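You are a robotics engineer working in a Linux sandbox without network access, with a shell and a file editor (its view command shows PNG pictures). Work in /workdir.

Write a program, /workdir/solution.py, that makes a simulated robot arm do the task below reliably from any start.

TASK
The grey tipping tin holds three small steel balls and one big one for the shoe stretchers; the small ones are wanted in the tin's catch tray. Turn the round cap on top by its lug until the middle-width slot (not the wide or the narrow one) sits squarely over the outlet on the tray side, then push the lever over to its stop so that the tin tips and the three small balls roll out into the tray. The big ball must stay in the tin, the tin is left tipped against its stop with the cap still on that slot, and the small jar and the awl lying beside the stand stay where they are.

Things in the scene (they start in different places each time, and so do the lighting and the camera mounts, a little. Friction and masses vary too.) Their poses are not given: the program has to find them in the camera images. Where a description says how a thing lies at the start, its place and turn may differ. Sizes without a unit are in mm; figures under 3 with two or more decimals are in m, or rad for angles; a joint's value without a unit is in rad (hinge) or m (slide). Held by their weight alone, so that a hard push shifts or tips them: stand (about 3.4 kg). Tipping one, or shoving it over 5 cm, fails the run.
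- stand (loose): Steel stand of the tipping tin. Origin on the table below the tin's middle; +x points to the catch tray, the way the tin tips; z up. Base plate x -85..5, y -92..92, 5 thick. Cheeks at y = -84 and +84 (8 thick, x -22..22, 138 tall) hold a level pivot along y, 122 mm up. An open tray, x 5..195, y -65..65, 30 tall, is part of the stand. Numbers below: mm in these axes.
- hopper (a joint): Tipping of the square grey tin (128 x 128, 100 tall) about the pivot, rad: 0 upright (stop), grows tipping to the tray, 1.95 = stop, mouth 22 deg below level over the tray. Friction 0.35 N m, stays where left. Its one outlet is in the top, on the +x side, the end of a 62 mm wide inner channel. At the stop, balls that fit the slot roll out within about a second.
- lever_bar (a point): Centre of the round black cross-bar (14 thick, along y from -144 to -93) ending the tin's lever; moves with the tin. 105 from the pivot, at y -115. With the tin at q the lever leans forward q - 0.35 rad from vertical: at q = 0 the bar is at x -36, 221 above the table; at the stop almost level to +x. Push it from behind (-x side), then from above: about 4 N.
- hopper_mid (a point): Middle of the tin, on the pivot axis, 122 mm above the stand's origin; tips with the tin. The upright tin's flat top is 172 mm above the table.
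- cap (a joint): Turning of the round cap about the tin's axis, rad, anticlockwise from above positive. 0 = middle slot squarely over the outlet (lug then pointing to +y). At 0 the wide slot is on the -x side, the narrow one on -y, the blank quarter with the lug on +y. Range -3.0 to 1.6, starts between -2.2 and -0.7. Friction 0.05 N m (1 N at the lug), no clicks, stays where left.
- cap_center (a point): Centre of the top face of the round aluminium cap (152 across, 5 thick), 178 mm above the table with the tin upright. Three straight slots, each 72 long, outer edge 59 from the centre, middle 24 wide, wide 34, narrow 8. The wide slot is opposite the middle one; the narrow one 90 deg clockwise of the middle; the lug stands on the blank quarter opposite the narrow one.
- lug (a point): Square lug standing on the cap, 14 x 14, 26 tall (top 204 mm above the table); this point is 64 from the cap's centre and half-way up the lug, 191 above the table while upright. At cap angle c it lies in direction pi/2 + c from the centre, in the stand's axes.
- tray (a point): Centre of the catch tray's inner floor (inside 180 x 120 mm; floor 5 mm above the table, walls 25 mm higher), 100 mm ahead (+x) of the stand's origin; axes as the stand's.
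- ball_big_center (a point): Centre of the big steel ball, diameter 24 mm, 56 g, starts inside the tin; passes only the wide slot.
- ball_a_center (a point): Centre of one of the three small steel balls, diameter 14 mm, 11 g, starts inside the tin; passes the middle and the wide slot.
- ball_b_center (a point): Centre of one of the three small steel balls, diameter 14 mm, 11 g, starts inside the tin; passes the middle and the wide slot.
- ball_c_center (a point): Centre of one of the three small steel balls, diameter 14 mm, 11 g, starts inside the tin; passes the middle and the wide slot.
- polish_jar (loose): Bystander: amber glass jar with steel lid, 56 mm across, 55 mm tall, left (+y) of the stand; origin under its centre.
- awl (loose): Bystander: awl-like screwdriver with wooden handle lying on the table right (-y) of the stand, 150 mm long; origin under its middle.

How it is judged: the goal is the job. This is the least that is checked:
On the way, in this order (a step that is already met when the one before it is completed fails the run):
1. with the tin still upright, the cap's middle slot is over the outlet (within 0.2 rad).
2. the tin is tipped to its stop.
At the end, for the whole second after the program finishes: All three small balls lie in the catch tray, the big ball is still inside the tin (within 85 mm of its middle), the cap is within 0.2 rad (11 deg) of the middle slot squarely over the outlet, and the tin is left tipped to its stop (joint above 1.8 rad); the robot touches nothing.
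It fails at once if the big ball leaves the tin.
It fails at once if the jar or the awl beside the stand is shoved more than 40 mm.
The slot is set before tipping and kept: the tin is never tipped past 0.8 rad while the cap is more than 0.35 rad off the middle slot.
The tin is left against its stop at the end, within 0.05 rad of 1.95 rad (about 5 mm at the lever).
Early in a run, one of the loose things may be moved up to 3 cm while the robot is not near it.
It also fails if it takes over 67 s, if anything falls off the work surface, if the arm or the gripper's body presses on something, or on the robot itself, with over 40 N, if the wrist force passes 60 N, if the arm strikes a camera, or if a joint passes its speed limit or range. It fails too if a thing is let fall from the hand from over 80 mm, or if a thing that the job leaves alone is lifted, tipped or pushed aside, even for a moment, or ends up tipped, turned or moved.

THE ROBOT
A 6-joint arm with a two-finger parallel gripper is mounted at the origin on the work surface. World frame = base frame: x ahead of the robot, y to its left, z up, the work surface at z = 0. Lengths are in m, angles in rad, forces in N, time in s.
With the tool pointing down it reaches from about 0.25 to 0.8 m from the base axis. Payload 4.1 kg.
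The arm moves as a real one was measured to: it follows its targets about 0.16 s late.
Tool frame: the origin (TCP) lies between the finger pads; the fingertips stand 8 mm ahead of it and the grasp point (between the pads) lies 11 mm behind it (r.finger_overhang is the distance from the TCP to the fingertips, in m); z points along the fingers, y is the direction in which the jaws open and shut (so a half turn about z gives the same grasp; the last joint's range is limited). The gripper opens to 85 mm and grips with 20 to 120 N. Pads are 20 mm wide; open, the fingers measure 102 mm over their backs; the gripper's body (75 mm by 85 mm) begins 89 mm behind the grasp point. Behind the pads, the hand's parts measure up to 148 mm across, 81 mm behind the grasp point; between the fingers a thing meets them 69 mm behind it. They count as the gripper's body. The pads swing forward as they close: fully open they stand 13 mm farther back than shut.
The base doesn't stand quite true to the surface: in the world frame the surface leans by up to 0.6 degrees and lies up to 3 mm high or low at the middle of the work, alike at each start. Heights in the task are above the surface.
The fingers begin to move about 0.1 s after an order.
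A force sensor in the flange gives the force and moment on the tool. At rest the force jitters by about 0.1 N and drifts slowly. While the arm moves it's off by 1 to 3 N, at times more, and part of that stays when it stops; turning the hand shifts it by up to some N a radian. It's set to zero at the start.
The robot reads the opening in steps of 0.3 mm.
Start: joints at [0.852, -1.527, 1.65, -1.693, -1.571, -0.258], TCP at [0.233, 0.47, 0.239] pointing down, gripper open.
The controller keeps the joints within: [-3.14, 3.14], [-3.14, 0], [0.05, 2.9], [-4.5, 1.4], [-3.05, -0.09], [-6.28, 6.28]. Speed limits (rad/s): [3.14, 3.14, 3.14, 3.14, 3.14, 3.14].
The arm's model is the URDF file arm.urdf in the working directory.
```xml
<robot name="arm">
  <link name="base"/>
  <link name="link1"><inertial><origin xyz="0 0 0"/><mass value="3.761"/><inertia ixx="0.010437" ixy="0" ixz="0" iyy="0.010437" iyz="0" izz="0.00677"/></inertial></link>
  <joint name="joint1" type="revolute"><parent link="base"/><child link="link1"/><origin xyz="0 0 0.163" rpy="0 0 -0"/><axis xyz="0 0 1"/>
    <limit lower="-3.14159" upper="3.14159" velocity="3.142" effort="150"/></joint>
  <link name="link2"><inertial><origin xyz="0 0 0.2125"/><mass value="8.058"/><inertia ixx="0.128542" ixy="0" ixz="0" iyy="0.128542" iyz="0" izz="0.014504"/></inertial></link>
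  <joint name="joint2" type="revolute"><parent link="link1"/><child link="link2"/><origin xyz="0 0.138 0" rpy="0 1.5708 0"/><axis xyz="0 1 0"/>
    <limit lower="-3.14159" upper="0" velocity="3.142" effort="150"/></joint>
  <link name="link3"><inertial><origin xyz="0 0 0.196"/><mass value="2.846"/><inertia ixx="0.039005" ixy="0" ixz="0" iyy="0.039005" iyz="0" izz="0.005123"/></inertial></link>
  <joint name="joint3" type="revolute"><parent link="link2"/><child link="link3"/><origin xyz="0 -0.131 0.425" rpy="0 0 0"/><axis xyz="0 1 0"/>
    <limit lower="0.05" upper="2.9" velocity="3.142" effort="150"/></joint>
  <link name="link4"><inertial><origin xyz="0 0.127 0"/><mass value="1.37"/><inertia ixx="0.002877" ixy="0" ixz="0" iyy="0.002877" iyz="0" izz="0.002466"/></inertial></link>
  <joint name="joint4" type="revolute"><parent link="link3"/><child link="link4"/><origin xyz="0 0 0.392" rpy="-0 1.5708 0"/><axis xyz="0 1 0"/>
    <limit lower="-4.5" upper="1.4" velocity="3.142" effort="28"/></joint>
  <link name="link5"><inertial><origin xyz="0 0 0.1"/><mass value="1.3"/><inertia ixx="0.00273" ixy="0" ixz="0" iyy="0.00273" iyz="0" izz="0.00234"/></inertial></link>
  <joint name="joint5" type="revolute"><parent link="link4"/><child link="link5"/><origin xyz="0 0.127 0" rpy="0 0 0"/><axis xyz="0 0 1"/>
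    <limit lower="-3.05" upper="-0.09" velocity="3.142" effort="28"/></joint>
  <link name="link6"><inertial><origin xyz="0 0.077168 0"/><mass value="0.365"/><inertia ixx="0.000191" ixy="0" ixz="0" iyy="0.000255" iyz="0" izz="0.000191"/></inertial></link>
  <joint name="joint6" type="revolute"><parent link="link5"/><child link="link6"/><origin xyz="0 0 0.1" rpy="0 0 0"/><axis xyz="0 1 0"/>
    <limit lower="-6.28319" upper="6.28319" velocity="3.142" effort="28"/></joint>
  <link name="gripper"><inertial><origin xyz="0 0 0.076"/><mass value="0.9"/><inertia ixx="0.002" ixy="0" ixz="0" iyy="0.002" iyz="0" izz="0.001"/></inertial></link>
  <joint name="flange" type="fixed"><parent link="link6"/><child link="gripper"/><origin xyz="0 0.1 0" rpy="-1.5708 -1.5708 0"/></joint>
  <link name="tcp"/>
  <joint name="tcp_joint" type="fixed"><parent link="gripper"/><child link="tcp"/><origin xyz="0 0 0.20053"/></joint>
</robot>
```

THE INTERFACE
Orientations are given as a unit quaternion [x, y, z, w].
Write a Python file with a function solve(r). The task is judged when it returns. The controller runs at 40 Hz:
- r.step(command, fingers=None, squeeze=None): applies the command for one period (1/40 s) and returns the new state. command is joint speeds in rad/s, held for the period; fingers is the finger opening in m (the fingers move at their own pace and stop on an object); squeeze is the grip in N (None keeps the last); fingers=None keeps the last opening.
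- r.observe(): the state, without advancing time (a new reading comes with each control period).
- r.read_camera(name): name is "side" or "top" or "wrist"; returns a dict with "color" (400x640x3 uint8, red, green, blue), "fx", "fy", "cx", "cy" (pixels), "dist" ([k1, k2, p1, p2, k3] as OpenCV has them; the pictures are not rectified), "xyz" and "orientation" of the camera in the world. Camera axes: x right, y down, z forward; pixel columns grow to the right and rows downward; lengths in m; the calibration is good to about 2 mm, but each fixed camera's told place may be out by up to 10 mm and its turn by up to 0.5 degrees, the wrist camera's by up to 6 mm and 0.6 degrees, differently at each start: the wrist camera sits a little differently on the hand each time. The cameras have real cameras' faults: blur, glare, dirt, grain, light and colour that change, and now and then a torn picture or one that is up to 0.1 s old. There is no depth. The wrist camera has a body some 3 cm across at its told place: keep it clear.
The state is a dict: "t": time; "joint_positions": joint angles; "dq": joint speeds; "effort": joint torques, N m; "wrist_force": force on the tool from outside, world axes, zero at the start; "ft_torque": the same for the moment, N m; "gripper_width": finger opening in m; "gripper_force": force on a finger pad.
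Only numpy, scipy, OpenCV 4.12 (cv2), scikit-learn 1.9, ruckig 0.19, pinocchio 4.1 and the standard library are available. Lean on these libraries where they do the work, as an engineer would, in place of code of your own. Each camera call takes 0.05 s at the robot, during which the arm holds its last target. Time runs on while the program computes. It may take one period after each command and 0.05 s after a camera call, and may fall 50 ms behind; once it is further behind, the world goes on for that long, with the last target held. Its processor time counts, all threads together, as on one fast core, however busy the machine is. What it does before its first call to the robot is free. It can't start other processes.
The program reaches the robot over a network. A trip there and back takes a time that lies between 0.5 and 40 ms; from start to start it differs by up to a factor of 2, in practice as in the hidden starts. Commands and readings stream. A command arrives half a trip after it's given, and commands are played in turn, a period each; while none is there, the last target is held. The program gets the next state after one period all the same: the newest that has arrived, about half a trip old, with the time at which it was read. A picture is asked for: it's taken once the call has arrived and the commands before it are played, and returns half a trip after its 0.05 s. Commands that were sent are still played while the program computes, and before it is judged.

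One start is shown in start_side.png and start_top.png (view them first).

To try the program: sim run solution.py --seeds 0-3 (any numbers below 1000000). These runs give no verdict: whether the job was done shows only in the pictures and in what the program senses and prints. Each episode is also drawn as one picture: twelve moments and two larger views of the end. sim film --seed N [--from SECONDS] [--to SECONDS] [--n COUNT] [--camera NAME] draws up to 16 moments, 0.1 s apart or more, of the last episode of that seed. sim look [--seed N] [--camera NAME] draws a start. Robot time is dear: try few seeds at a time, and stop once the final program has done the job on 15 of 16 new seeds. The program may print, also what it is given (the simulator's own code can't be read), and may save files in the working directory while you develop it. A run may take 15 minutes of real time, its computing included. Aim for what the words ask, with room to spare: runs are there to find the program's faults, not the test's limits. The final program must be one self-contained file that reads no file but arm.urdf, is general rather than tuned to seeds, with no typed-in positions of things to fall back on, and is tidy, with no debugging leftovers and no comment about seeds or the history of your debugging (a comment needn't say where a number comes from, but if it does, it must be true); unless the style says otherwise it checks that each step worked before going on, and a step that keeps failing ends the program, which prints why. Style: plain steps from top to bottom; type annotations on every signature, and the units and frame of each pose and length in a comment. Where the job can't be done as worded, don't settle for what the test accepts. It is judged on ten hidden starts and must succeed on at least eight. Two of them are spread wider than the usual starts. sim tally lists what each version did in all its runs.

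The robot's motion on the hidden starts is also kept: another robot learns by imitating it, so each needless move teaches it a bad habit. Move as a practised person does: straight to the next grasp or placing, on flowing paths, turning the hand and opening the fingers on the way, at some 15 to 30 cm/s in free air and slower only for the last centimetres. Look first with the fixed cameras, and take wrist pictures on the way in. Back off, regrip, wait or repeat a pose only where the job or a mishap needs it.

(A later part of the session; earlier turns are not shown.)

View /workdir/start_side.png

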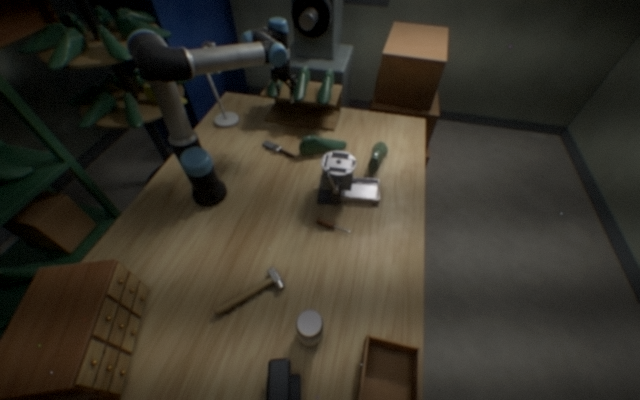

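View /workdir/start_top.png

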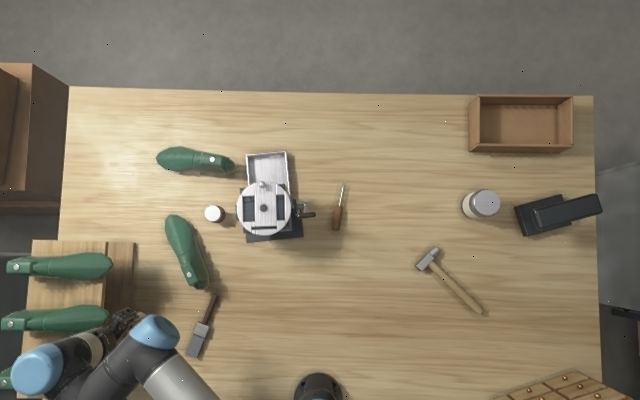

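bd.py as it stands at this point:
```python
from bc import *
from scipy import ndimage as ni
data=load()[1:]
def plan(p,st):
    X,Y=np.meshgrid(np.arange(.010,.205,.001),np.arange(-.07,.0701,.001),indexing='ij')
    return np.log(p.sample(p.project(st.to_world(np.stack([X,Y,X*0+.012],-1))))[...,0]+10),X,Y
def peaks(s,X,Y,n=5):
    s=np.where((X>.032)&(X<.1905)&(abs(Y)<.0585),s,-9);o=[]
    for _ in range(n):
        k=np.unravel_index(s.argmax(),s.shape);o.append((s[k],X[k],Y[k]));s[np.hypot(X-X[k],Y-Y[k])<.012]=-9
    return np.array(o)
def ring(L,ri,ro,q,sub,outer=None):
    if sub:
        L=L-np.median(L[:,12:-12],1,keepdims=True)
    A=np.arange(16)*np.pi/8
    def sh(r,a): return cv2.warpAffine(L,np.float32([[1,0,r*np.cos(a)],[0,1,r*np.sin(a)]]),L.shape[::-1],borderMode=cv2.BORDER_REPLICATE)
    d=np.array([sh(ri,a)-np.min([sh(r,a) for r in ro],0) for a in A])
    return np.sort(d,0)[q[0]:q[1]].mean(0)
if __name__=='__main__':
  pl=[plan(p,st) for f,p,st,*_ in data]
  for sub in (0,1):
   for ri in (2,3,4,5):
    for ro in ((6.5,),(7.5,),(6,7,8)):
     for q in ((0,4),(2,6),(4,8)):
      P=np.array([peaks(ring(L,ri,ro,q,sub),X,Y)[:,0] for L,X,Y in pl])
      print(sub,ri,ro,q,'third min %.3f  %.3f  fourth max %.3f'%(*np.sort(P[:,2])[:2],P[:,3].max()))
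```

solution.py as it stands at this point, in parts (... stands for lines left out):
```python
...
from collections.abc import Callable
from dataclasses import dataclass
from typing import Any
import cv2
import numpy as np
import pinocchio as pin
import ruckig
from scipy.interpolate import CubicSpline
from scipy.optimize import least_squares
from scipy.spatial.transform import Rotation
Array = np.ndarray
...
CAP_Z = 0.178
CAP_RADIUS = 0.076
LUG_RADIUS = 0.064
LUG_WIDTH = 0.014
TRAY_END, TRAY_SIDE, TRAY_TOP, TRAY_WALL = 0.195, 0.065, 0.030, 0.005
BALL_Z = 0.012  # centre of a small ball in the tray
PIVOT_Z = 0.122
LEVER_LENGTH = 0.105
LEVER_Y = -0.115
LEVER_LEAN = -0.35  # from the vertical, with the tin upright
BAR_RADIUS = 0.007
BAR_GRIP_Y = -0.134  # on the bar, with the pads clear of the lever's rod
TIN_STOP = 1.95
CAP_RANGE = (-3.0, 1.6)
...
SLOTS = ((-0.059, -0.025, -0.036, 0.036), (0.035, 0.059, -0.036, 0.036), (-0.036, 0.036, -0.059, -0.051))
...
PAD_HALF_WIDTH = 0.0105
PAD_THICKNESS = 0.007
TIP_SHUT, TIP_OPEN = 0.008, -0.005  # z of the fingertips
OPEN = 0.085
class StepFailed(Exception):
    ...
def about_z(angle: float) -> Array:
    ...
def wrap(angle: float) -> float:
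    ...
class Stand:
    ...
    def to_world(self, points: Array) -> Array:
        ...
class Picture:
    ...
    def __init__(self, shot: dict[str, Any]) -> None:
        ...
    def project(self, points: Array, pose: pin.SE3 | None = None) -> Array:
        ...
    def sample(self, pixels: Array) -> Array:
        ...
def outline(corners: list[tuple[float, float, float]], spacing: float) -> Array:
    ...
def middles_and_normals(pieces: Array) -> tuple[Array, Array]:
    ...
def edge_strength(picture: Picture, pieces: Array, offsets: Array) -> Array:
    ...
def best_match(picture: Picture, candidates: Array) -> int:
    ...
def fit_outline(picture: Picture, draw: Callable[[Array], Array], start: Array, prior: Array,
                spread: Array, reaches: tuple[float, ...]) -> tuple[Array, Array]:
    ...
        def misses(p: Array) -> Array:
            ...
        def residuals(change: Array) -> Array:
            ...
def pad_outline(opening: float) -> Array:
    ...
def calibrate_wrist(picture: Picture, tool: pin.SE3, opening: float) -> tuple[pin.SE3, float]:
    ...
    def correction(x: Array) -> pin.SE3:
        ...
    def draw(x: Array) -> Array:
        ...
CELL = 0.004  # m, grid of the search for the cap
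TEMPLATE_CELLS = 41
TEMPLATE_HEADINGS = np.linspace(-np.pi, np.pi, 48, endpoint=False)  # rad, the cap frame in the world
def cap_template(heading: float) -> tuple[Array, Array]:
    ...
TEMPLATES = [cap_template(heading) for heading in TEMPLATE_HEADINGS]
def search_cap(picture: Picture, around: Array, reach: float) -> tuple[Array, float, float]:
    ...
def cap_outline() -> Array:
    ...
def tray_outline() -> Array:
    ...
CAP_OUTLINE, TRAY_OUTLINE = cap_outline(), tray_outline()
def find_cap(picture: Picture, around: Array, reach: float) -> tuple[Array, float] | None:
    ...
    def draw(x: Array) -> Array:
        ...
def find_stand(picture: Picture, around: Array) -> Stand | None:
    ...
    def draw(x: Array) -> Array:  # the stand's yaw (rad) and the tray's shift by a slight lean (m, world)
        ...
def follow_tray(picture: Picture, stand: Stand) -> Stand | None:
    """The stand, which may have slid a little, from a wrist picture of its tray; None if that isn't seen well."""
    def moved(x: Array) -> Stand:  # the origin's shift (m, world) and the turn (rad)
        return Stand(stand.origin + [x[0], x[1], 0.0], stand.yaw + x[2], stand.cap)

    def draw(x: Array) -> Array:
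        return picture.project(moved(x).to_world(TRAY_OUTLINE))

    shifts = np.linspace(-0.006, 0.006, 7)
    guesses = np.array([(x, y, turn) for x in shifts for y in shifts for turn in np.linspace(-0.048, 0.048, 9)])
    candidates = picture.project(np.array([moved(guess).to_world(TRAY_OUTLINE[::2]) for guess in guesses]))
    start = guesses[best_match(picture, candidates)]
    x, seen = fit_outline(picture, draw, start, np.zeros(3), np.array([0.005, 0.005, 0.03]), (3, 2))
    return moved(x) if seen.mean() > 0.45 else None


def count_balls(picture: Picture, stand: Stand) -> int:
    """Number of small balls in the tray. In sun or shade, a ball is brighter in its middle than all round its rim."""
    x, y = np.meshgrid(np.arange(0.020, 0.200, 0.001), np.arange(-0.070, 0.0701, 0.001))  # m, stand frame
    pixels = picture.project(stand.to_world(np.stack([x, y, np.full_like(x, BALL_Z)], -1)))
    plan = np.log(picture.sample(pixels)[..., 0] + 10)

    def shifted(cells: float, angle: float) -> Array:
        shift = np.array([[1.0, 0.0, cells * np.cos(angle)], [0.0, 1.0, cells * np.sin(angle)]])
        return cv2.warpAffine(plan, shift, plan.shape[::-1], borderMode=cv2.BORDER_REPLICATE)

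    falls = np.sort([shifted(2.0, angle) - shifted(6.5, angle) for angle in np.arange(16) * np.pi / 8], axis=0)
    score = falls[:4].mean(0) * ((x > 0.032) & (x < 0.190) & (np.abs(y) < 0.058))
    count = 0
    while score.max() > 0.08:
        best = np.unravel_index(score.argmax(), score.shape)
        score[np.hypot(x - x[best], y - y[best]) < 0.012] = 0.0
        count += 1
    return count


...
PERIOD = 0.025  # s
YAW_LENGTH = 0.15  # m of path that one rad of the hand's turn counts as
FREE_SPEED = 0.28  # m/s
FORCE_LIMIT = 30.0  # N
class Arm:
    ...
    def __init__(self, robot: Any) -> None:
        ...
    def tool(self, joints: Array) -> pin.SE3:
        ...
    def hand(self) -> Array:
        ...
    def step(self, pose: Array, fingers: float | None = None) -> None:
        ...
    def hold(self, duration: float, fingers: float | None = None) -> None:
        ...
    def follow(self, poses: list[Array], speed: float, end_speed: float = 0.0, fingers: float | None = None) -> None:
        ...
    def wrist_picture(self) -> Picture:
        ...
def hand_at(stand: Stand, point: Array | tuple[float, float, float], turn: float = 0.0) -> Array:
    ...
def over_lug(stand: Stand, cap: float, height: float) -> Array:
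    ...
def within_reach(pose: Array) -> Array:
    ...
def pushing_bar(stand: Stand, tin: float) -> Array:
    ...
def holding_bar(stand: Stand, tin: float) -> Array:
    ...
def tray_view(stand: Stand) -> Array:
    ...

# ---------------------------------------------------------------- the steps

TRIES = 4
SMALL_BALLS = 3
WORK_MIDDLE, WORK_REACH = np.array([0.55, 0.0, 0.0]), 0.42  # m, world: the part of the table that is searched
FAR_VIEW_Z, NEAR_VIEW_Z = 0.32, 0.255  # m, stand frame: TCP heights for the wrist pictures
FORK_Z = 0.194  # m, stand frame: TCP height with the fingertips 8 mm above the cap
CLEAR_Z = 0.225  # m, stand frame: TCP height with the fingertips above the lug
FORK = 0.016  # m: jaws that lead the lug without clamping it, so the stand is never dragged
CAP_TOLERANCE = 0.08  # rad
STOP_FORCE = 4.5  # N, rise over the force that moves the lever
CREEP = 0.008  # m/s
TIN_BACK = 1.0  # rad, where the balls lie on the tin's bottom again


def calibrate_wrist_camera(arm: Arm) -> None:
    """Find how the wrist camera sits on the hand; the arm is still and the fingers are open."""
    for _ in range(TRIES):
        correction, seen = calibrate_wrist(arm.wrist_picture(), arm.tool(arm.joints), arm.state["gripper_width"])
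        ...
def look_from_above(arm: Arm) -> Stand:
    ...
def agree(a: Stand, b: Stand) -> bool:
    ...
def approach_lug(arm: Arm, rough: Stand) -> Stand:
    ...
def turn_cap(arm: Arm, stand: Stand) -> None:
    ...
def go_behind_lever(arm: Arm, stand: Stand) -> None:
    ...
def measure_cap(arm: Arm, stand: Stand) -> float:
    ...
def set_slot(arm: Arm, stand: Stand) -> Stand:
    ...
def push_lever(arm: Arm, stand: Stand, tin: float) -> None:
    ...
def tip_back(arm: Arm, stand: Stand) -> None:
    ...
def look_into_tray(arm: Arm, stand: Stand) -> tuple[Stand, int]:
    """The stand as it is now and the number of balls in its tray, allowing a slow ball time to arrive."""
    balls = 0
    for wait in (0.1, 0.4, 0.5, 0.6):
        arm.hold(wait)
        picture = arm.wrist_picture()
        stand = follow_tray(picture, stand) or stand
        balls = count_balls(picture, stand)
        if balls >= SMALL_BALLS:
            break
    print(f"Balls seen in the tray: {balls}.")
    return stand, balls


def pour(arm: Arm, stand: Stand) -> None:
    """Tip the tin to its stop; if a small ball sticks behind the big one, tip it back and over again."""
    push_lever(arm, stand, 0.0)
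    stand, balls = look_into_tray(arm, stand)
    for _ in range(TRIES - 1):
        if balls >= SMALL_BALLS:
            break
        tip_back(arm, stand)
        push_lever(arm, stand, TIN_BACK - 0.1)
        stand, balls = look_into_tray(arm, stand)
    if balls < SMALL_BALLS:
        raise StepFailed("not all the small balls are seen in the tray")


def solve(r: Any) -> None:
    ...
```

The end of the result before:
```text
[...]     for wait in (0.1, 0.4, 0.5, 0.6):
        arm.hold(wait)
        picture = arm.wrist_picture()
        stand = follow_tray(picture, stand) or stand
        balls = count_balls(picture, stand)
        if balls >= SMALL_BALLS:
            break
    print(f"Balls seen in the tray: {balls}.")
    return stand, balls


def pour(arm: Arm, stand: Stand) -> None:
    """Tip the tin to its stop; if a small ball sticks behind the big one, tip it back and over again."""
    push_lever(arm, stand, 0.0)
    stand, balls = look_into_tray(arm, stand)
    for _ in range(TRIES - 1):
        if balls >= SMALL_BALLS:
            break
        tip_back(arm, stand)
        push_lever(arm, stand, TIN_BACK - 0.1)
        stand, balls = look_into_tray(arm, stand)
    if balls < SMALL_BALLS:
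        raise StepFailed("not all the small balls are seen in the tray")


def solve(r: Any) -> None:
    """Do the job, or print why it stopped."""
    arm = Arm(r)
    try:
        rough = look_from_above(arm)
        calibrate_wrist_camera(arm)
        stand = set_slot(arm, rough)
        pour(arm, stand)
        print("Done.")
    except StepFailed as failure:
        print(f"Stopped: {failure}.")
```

```bash
cd /workdir; cat > save.txt <<'E'

import pickle,time
_cb=count_balls
def count_balls(p,st):
    pickle.dump(([],[(p.shot,p.pose.homogeneous,0)],vars(st)),open('d/r_%.4f_%.4f_%d.pkl'%(*st.origin[:2],time.time_ns()%10000),'wb'))
    return _cb(p,st)
E
cat save.txt >> diag.py; sim run diag.py --seeds 17 | tail -5; python3 - <<'E'
import pickle,glob,os,numpy as np,solution as S,pinocchio as pin,cv2
import bd
D,P,st=pickle.load(open(max(glob.glob('d/r_*'),key=os.path.getmtime),'rb'));p=S.Picture(P[-1][0]);p.pose=pin.SE3(P[-1][1]);st=S.Stand(**st)
L,X,Y=bd.plan(p,st);k=bd.peaks(bd.ring(L,2,(6.5,),(0,4),0),X,Y,6);print(k.round(3))
im=cv2.resize(p.shot['color'][:230,100:400,::-1],None,fx=4,fy=4,interpolation=cv2.INTER_CUBIC)
for s,x,y in k:
    u=(p.project(st.to_world(np.array([x,y,.012])))-[100,0]+.5)*4;cv2.putText(im,'%.2f'%s,(int(u[0]),int(u[1])),0,.5,(0,0,255))
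cv2.imwrite('m.png',im)
E
```

View /workdir/m.png

```text
    The stop was felt -0.1 mm from where it was due.
    Balls seen in the tray: 5.
    Done.
seed 17 drawn, picture: /workdir/pics/film_26_17.png
1 run
[[ 0.387  0.177 -0.023]
 [ 0.324  0.177  0.026]
 [ 0.23   0.097 -0.03 ]
 [ 0.101  0.189 -0.027]
 [ 0.092  0.189  0.017]
 [ 0.078  0.189  0.029]]
```

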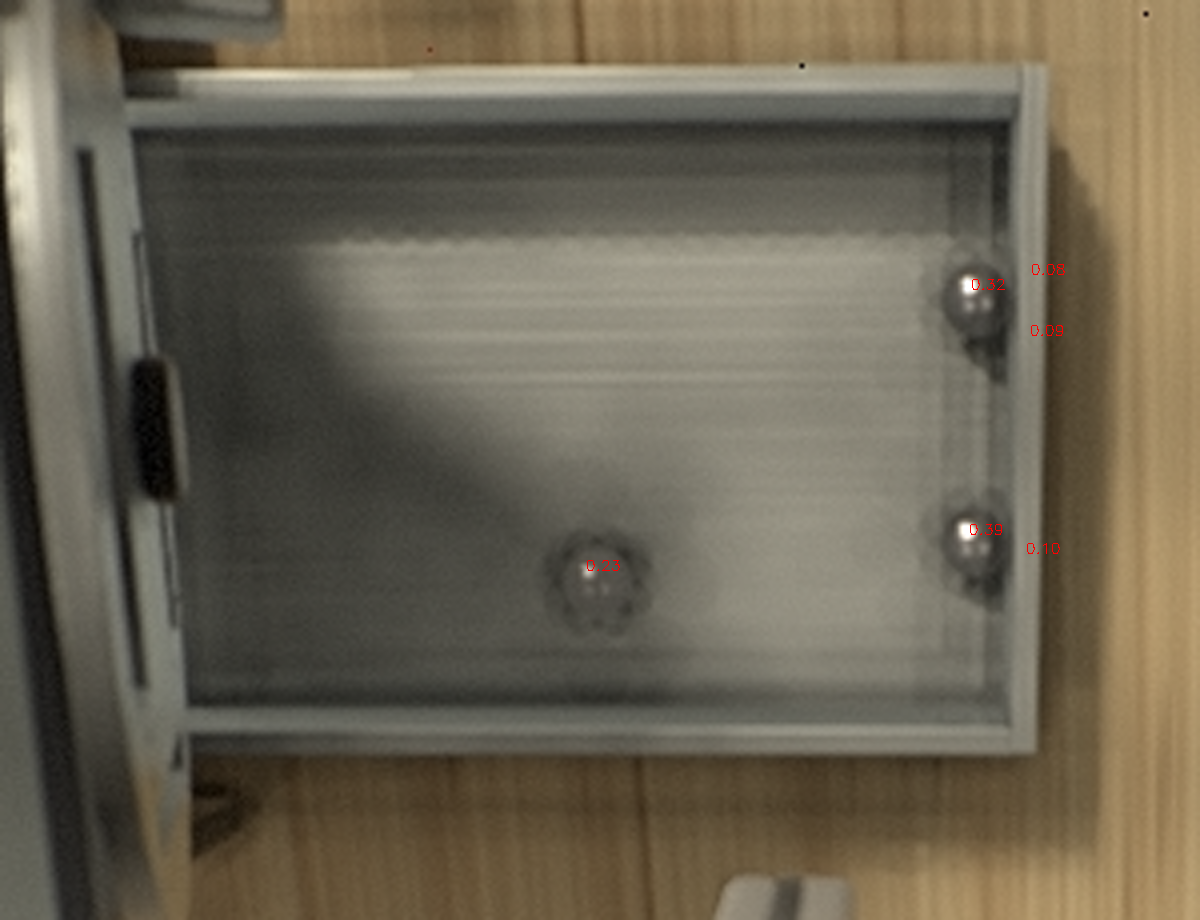

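```bash
cd /workdir; python3 - <<'E'
s=open('solution.py').read()
def rep(a,b):
    global s
    assert s.count(a)==1,a
    s=s.replace(a,b)
a=s.index("    shifts = np.linspace(-0.006");b=s.index("    return moved(x) if")
s=s[:a]+"    x, seen = fit_outline(picture, draw, np.zeros(3), np.zeros(3), np.array([0.002, 0.002, 0.015]), (3, 2))\n"+s[b:]
rep("(x < 0.190) & (np.abs(y) < 0.058))","(x < 0.1865) & (np.abs(y) < 0.0555))")
rep('''        if balls >= SMALL_BALLS:
            break
    print''','''        if balls == SMALL_BALLS:
            break
    print''')
rep('''    score = falls[:4].mean(0) * (''','''    # The four smallest falls, wherever a ball's centre can be and the tin doesn't hide it.
    score = falls[:4].mean(0) * (''')
rep("FORK = 0.016  # m: jaws that lead the lug without clamping it, so the stand is never dragged","FORK = 0.016  # m: jaws that lead the lug without clamping it, so as not to drag the stand")
rep("TIN_BACK = 1.0  # rad, where the balls lie on the tin's bottom again","TIN_BACK = 1.0  # rad, a tin angle at which balls roll back from the slot")
rep("FORK_Z = 0.194","FORK_Z = 0.194")
open('solution.py','w').write(s)
E
python3 - <<'E'
import pickle,glob,os,numpy as np,solution as S,pinocchio as pin
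for f in sorted(glob.glob('d/r_*'),key=os.path.getmtime):
    D,P,st=pickle.load(open(f,'rb'));p=S.Picture(P[-1][0]);p.pose=pin.SE3(P[-1][1]);st=S.Stand(**st)
    if not D: st.origin=st.origin-S.about_z(st.yaw)@[0.005,0,0]
    n=S.follow_tray(p,st);print(f,n and ((n.origin-st.origin).round(4),round(n.yaw-st.yaw,3)),S.count_balls(p,n or st))
E
grep -nE "DBG|seed|pickle" solution.py; md5sum solution.py; sim run solution.py --seeds 200-215 | grep -v printed
```

```text
d/r_0.4653_0.1856.pkl (array([-0.0024,  0.0033,  0.    ]), np.float64(-0.02)) 3
d/r_0.5578_0.1860.pkl (array([-0.0001, -0.0014,  0.    ]), np.float64(0.005)) 3
d/r_0.5919_-0.0930.pkl (array([-0.0002,  0.0011,  0.    ]), np.float64(-0.001)) 3
d/r_0.5422_-0.0226.pkl (array([-0.0005,  0.0001,  0.    ]), np.float64(-0.001)) 3
d/r_0.5293_0.0631.pkl (array([0.0005, 0.0002, 0.    ]), np.float64(0.0)) 3
d/r_0.5766_-0.0977.pkl (array([ 0.001 , -0.0003,  0.    ]), np.float64(0.002)) 3
d/r_0.5448_0.1083.pkl (array([0.0005, 0.0011, 0.    ]), np.float64(0.003)) 3
d/r_0.5454_0.1228.pkl (array([ 0.0008, -0.0006,  0.    ]), np.float64(0.0)) 3
d/r_0.4576_-0.0856.pkl (array([ 0.0003, -0.0007,  0.    ]), np.float64(0.002)) 3
d/r_0.6013_-0.0521_1380.pkl (array([0., 0., 0.]), np.float64(0.0)) 3
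3e5b55a0763241b0377d7dbbfdd34367  solution.py
seed 200: ran (12.12 s)
  peaks (forces smoothed over 0.04 s; joint_speed as a share of its limit): {'wrist_N': 11.39, 'joint_speed': 0.47}
    The middle slot is -0.000 rad off the outlet.
    The stop was felt -1.1 mm from where it was due.
    Balls seen in the tray: 3.
    Done.
seed 201: ran (12.17 s)
  peaks (forces smoothed over 0.04 s; joint_speed as a share of its limit): {'wrist_N': 12.93, 'joint_speed': 0.48}
    The middle slot is -0.002 rad off the outlet.
    The stop was felt -1.0 mm from where it was due.
    Balls seen in the tray: 3.
    Done.
seed 202: ran (12.37 s)
  peaks (forces smoothed over 0.04 s; joint_speed as a share of its limit): {'wrist_N': 11.63, 'joint_speed': 0.5}
    The middle slot is -0.003 rad off the outlet.
    The stop was felt -0.1 mm from where it was due.
    Balls seen in the tray: 3.
    Done.
seed 203: ran (11.85 s)
  peaks (forces smoothed over 0.04 s; joint_speed as a share of its limit): {'wrist_N': 11.95, 'joint_speed': 0.49}
    The middle slot is -0.006 rad off the outlet.
    The stop was felt +1.9 mm from where it was due.
    Balls seen in the tray: 3.
    Done.
seed 204: ran (11.87 s)
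  peaks (forces smoothed over 0.04 s; joint_speed as a share of its limit): {'wrist_N': 12.3, 'joint_speed': 0.48}
    The middle slot is +0.007 rad off the outlet.
    The stop was felt -1.2 mm from where it was due.
    Balls seen in the tray: 3.
    Done.
seed 205: ran (11.82 s)
  peaks (forces smoothed over 0.04 s; joint_speed as a share of its limit): {'wrist_N': 12.31, 'joint_speed': 0.47}
    The middle slot is -0.006 rad off the outlet.
    The stop was felt -0.7 mm from where it was due.
    Balls seen in the tray: 3.
    Done.
seed 206: ran (11.47 s)
  peaks (forces smoothed over 0.04 s; joint_speed as a share of its limit): {'wrist_N': 12.97, 'joint_speed': 0.48}
    The middle slot is -0.017 rad off the outlet.
    The stop was felt -1.1 mm from where it was due.
    Balls seen in the tray: 3.
    Done.
seed 207: ran (14.0 s)
  peaks (forces smoothed over 0.04 s; joint_speed as a share of its limit): {'wrist_N': 13.21, 'joint_speed': 0.5}
    The middle slot is -0.016 rad off the outlet.
    The stop was felt +0.9 mm from where it was due.
    Balls seen in the tray: 4.
    Done.
seed 208: ran (11.35 s)
  peaks (forces smoothed over 0.04 s; joint_speed as a share of its limit): {'wrist_N': 12.09, 'joint_speed': 0.49}
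    The middle slot is -0.005 rad off the outlet.
    The stop was felt +0.0 mm from where it was due.
    Balls seen in the tray: 3.
    Done.
seed 209: ran (11.77 s)
  peaks (forces smoothed over 0.04 s; joint_speed as a share of its limit): {'wrist_N': 13.34, 'joint_speed': 0.47}
    The middle slot is -0.009 rad off the outlet.
    The stop was felt -1.1 mm from where it was due.
    Balls seen in the tray: 3.
    Done.
seed 210: ran (10.92 s)
  peaks (forces smoothed over 0.04 s; joint_speed as a share of its limit): {'wrist_N': 13.32, 'joint_speed': 0.48}
    The middle slot is -0.017 rad off the outlet.
    The stop was felt +0.6 mm from where it was due.
    Balls seen in the tray: 3.
    Done.
seed 211: ran (11.12 s)
  peaks (forces smoothed over 0.04 s; joint_speed as a share of its limit): {'wrist_N': 11.64, 'joint_speed': 0.48}
    The middle slot is +0.003 rad off the outlet.
    The stop was felt -0.9 mm from where it was due.
    Balls seen in the tray: 3.
    Done.
seed 212: ran (11.54 s)
  peaks (forces smoothed over 0.04 s; joint_speed as a share of its limit): {'wrist_N': 12.86, 'joint_speed': 0.49}
    The middle slot is +0.011 rad off the outlet.
    The stop was felt -1.0 mm from where it was due.
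    Balls seen in the tray: 3.
    Done.
seed 213: ran (11.94 s)
  peaks (forces smoothed over 0.04 s; joint_speed as a share of its limit): {'wrist_N': 11.52, 'joint_speed': 0.48}
    The middle slot is -0.024 rad off the outlet.
    The stop was felt +0.3 mm from where it was due.
    Balls seen in the tray: 3.
    Done.
seed 214: ran (12.57 s)
  peaks (forces smoothed over 0.04 s; joint_speed as a share of its limit): {'wrist_N': 14.74, 'joint_speed': 0.5}
    The middle slot is -0.013 rad off the outlet.
    The stop was felt -5.1 mm from where it was due.
    Balls seen in the tray: 3.
    Done.
seed 215: ran (11.24 s)
  peaks (forces smoothed over 0.04 s; joint_speed as a share of its limit): {'wrist_N': 12.63, 'joint_speed': 0.5}
    The middle slot is -0.007 rad off the outlet.
    The stop was felt -0.7 mm from where it was due.
    Balls seen in the tray: 3.
    Done.
seed 200 drawn, picture: /workdir/pics/film_42_200.png
seed 201 drawn, picture: /workdir/pics/film_42_201.png
seed 202 drawn, picture: /workdir/pics/film_42_202.png
seed 203 drawn, picture: /workdir/pics/film_42_203.png
seed 204 drawn, picture: /workdir/pics/film_42_204.png
seed 205 drawn, picture: /workdir/pics/film_42_205.png
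seed 206 drawn, picture: /workdir/pics/film_42_206.png
seed 207 drawn, picture: /workdir/pics/film_42_207.png
seed 208 drawn, picture: /workdir/pics/film_42_208.png
seed 209 drawn, picture: /workdir/pics/film_42_209.png
seed 210 drawn, picture: /workdir/pics/film_42_210.png
seed 211 drawn, picture: /workdir/pics/film_42_211.png
seed 212 drawn, picture: /workdir/pics/film_42_212.png
seed 213 drawn, picture: /workdir/pics/film_42_213.png
seed 214 drawn, picture: /workdir/pics/film_42_214.png
seed 215 drawn, picture: /workdir/pics/film_42_215.png
16 run
```

```bash
cd /workdir; python3 - <<'E'
import cv2,numpy as np
ims=[]
for s in range(200,216):
    im=cv2.imread(f'pics/film_42_{s}.png')[675:1045,0:400].copy();cv2.putText(im,str(s),(340,20),0,.7,(0,0,255),2);ims.append(im)
cv2.imwrite('m.png',np.vstack([np.hstack(ims[i:i+4]) for i in range(0,16,4)]))
E
sim tally | tail -3; sim film --seed 214 --from 6.8 --to 10.6 --n 16 --camera wrist
```

View /workdir/m.png

```text
version 10, diag.py: 1 runs, on seeds 17; peak wrist force 11 N, highest fall 58 mm, largest shift of a thing to be left alone 0 mm
version 11, diag.py: 1 runs, on seeds 17; peak wrist force 11 N, highest fall 58 mm, largest shift of a thing to be left alone 0 mm
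version 12, solution.py as it stands: 16 runs, on seeds 200-215; peak wrist force 15 N, highest fall 78 mm, largest shift of a thing to be left alone 0 mm
picture: /workdir/pics/part_2_214.png
```

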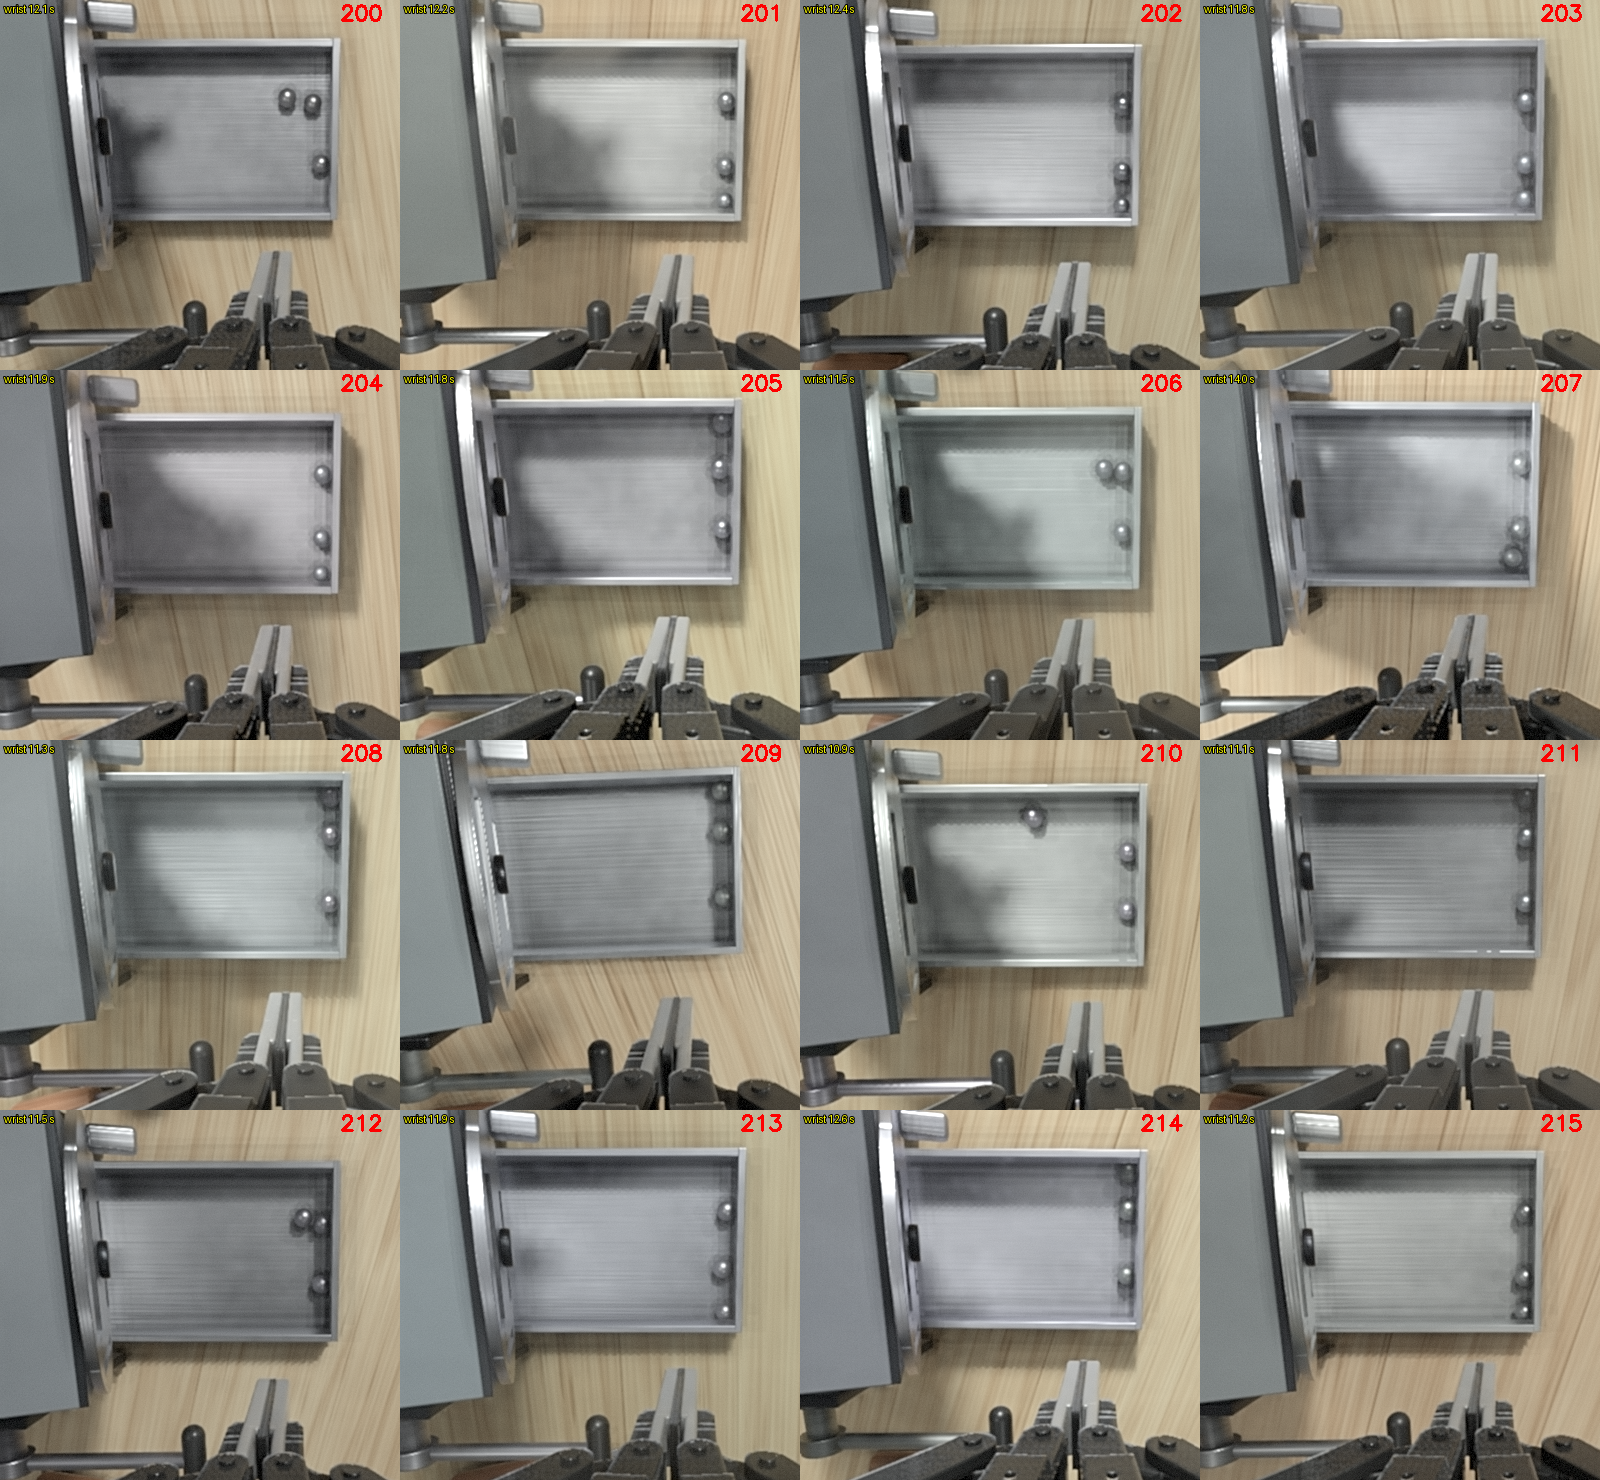

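```bash
cd /workdir; sim film --seed 209 --from 5.5 --to 10 --n 16 --camera wrist; python3 - <<'E'
import cv2,numpy as np,glob
a=cv2.imread('pics/part_2_214.png');b=cv2.imread(sorted(glob.glob('pics/part_*_209.png'))[-1])
cv2.imwrite('m.png',np.vstack([a,b]))
E
mkdir -p dev; mv t.py t[0-9].py b[c-f].py vis.py ex.py grab.py diag.py save.txt m0.png m1.png d old wl looks dev/; md5sum solution.py; ls
```

View /workdir/m.png

```text
picture: /workdir/pics/part_3_209.png
3e5b55a0763241b0377d7dbbfdd34367  solution.py
arm.urdf
dev
m.png
pics
solution.py
start_side.png
start_top.png
```

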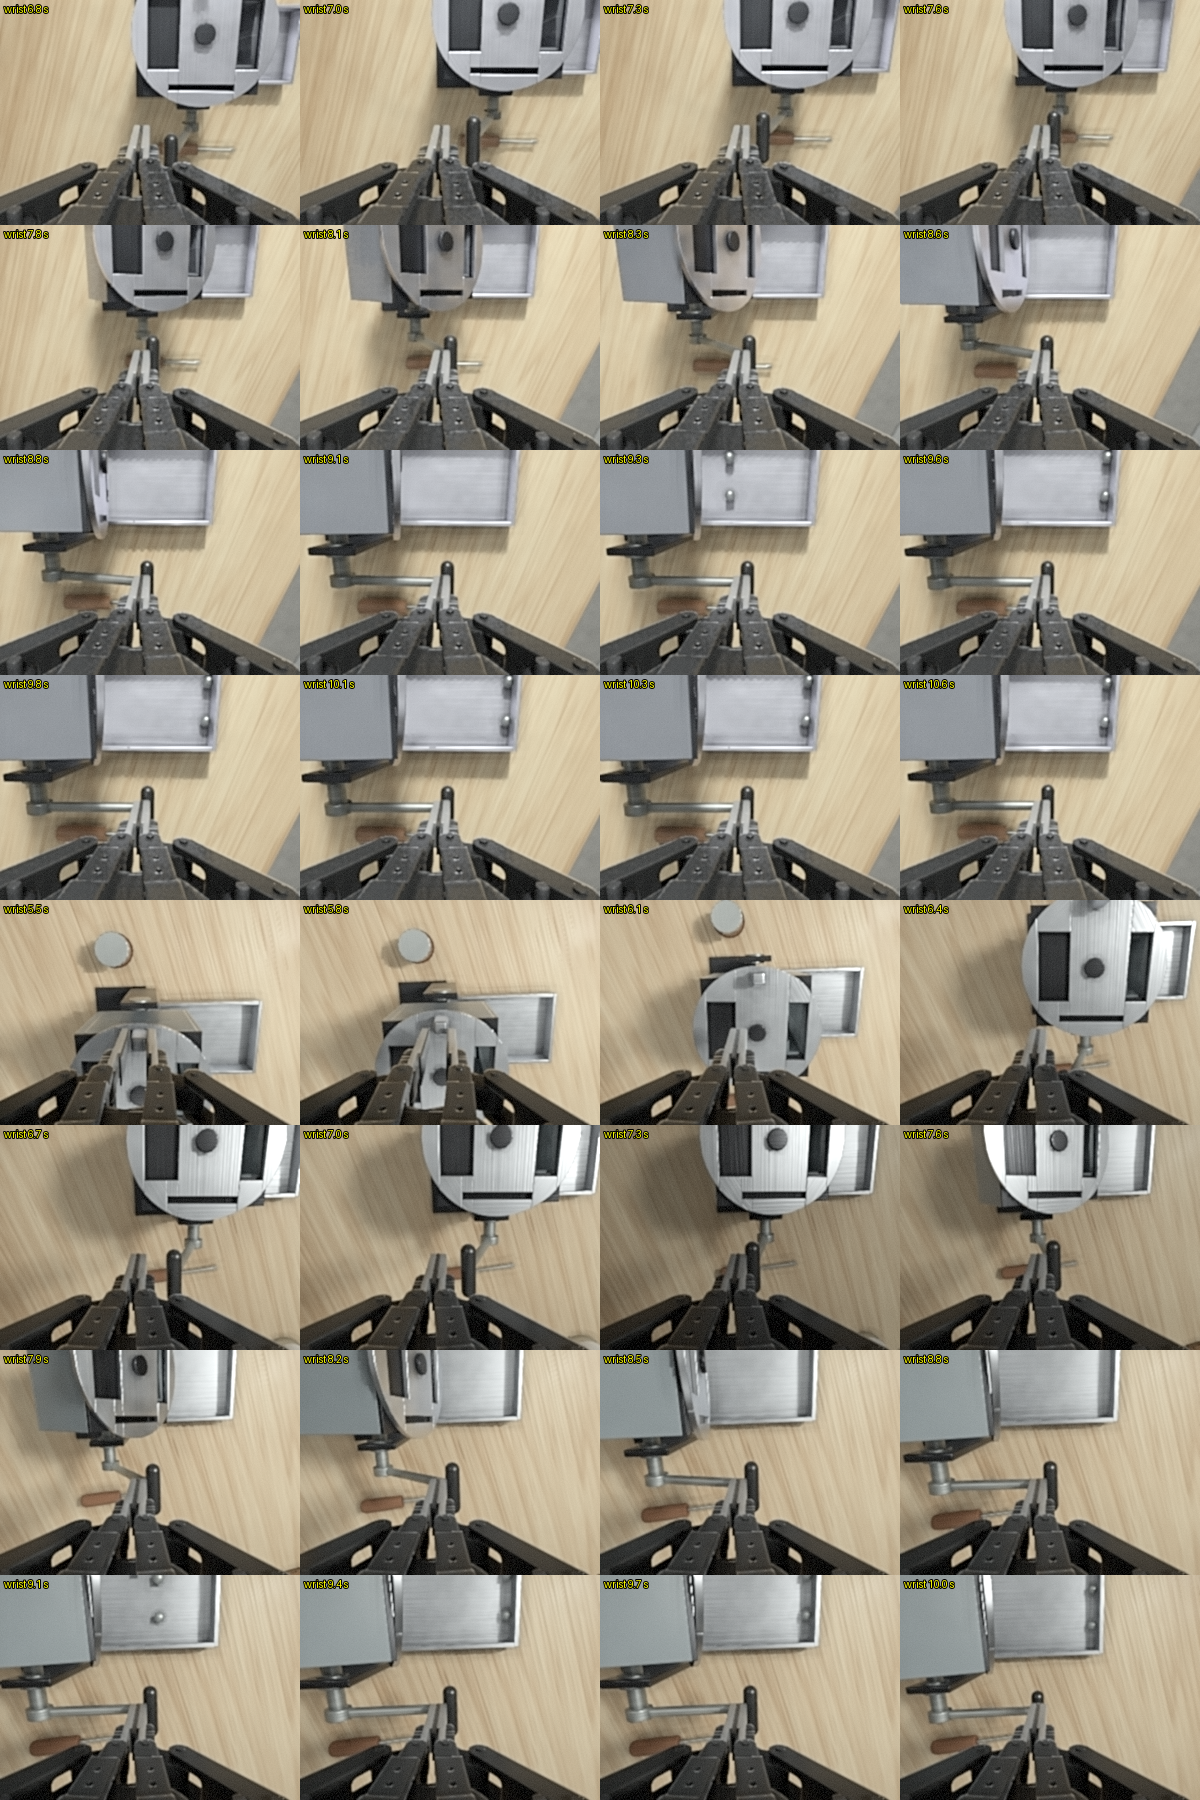

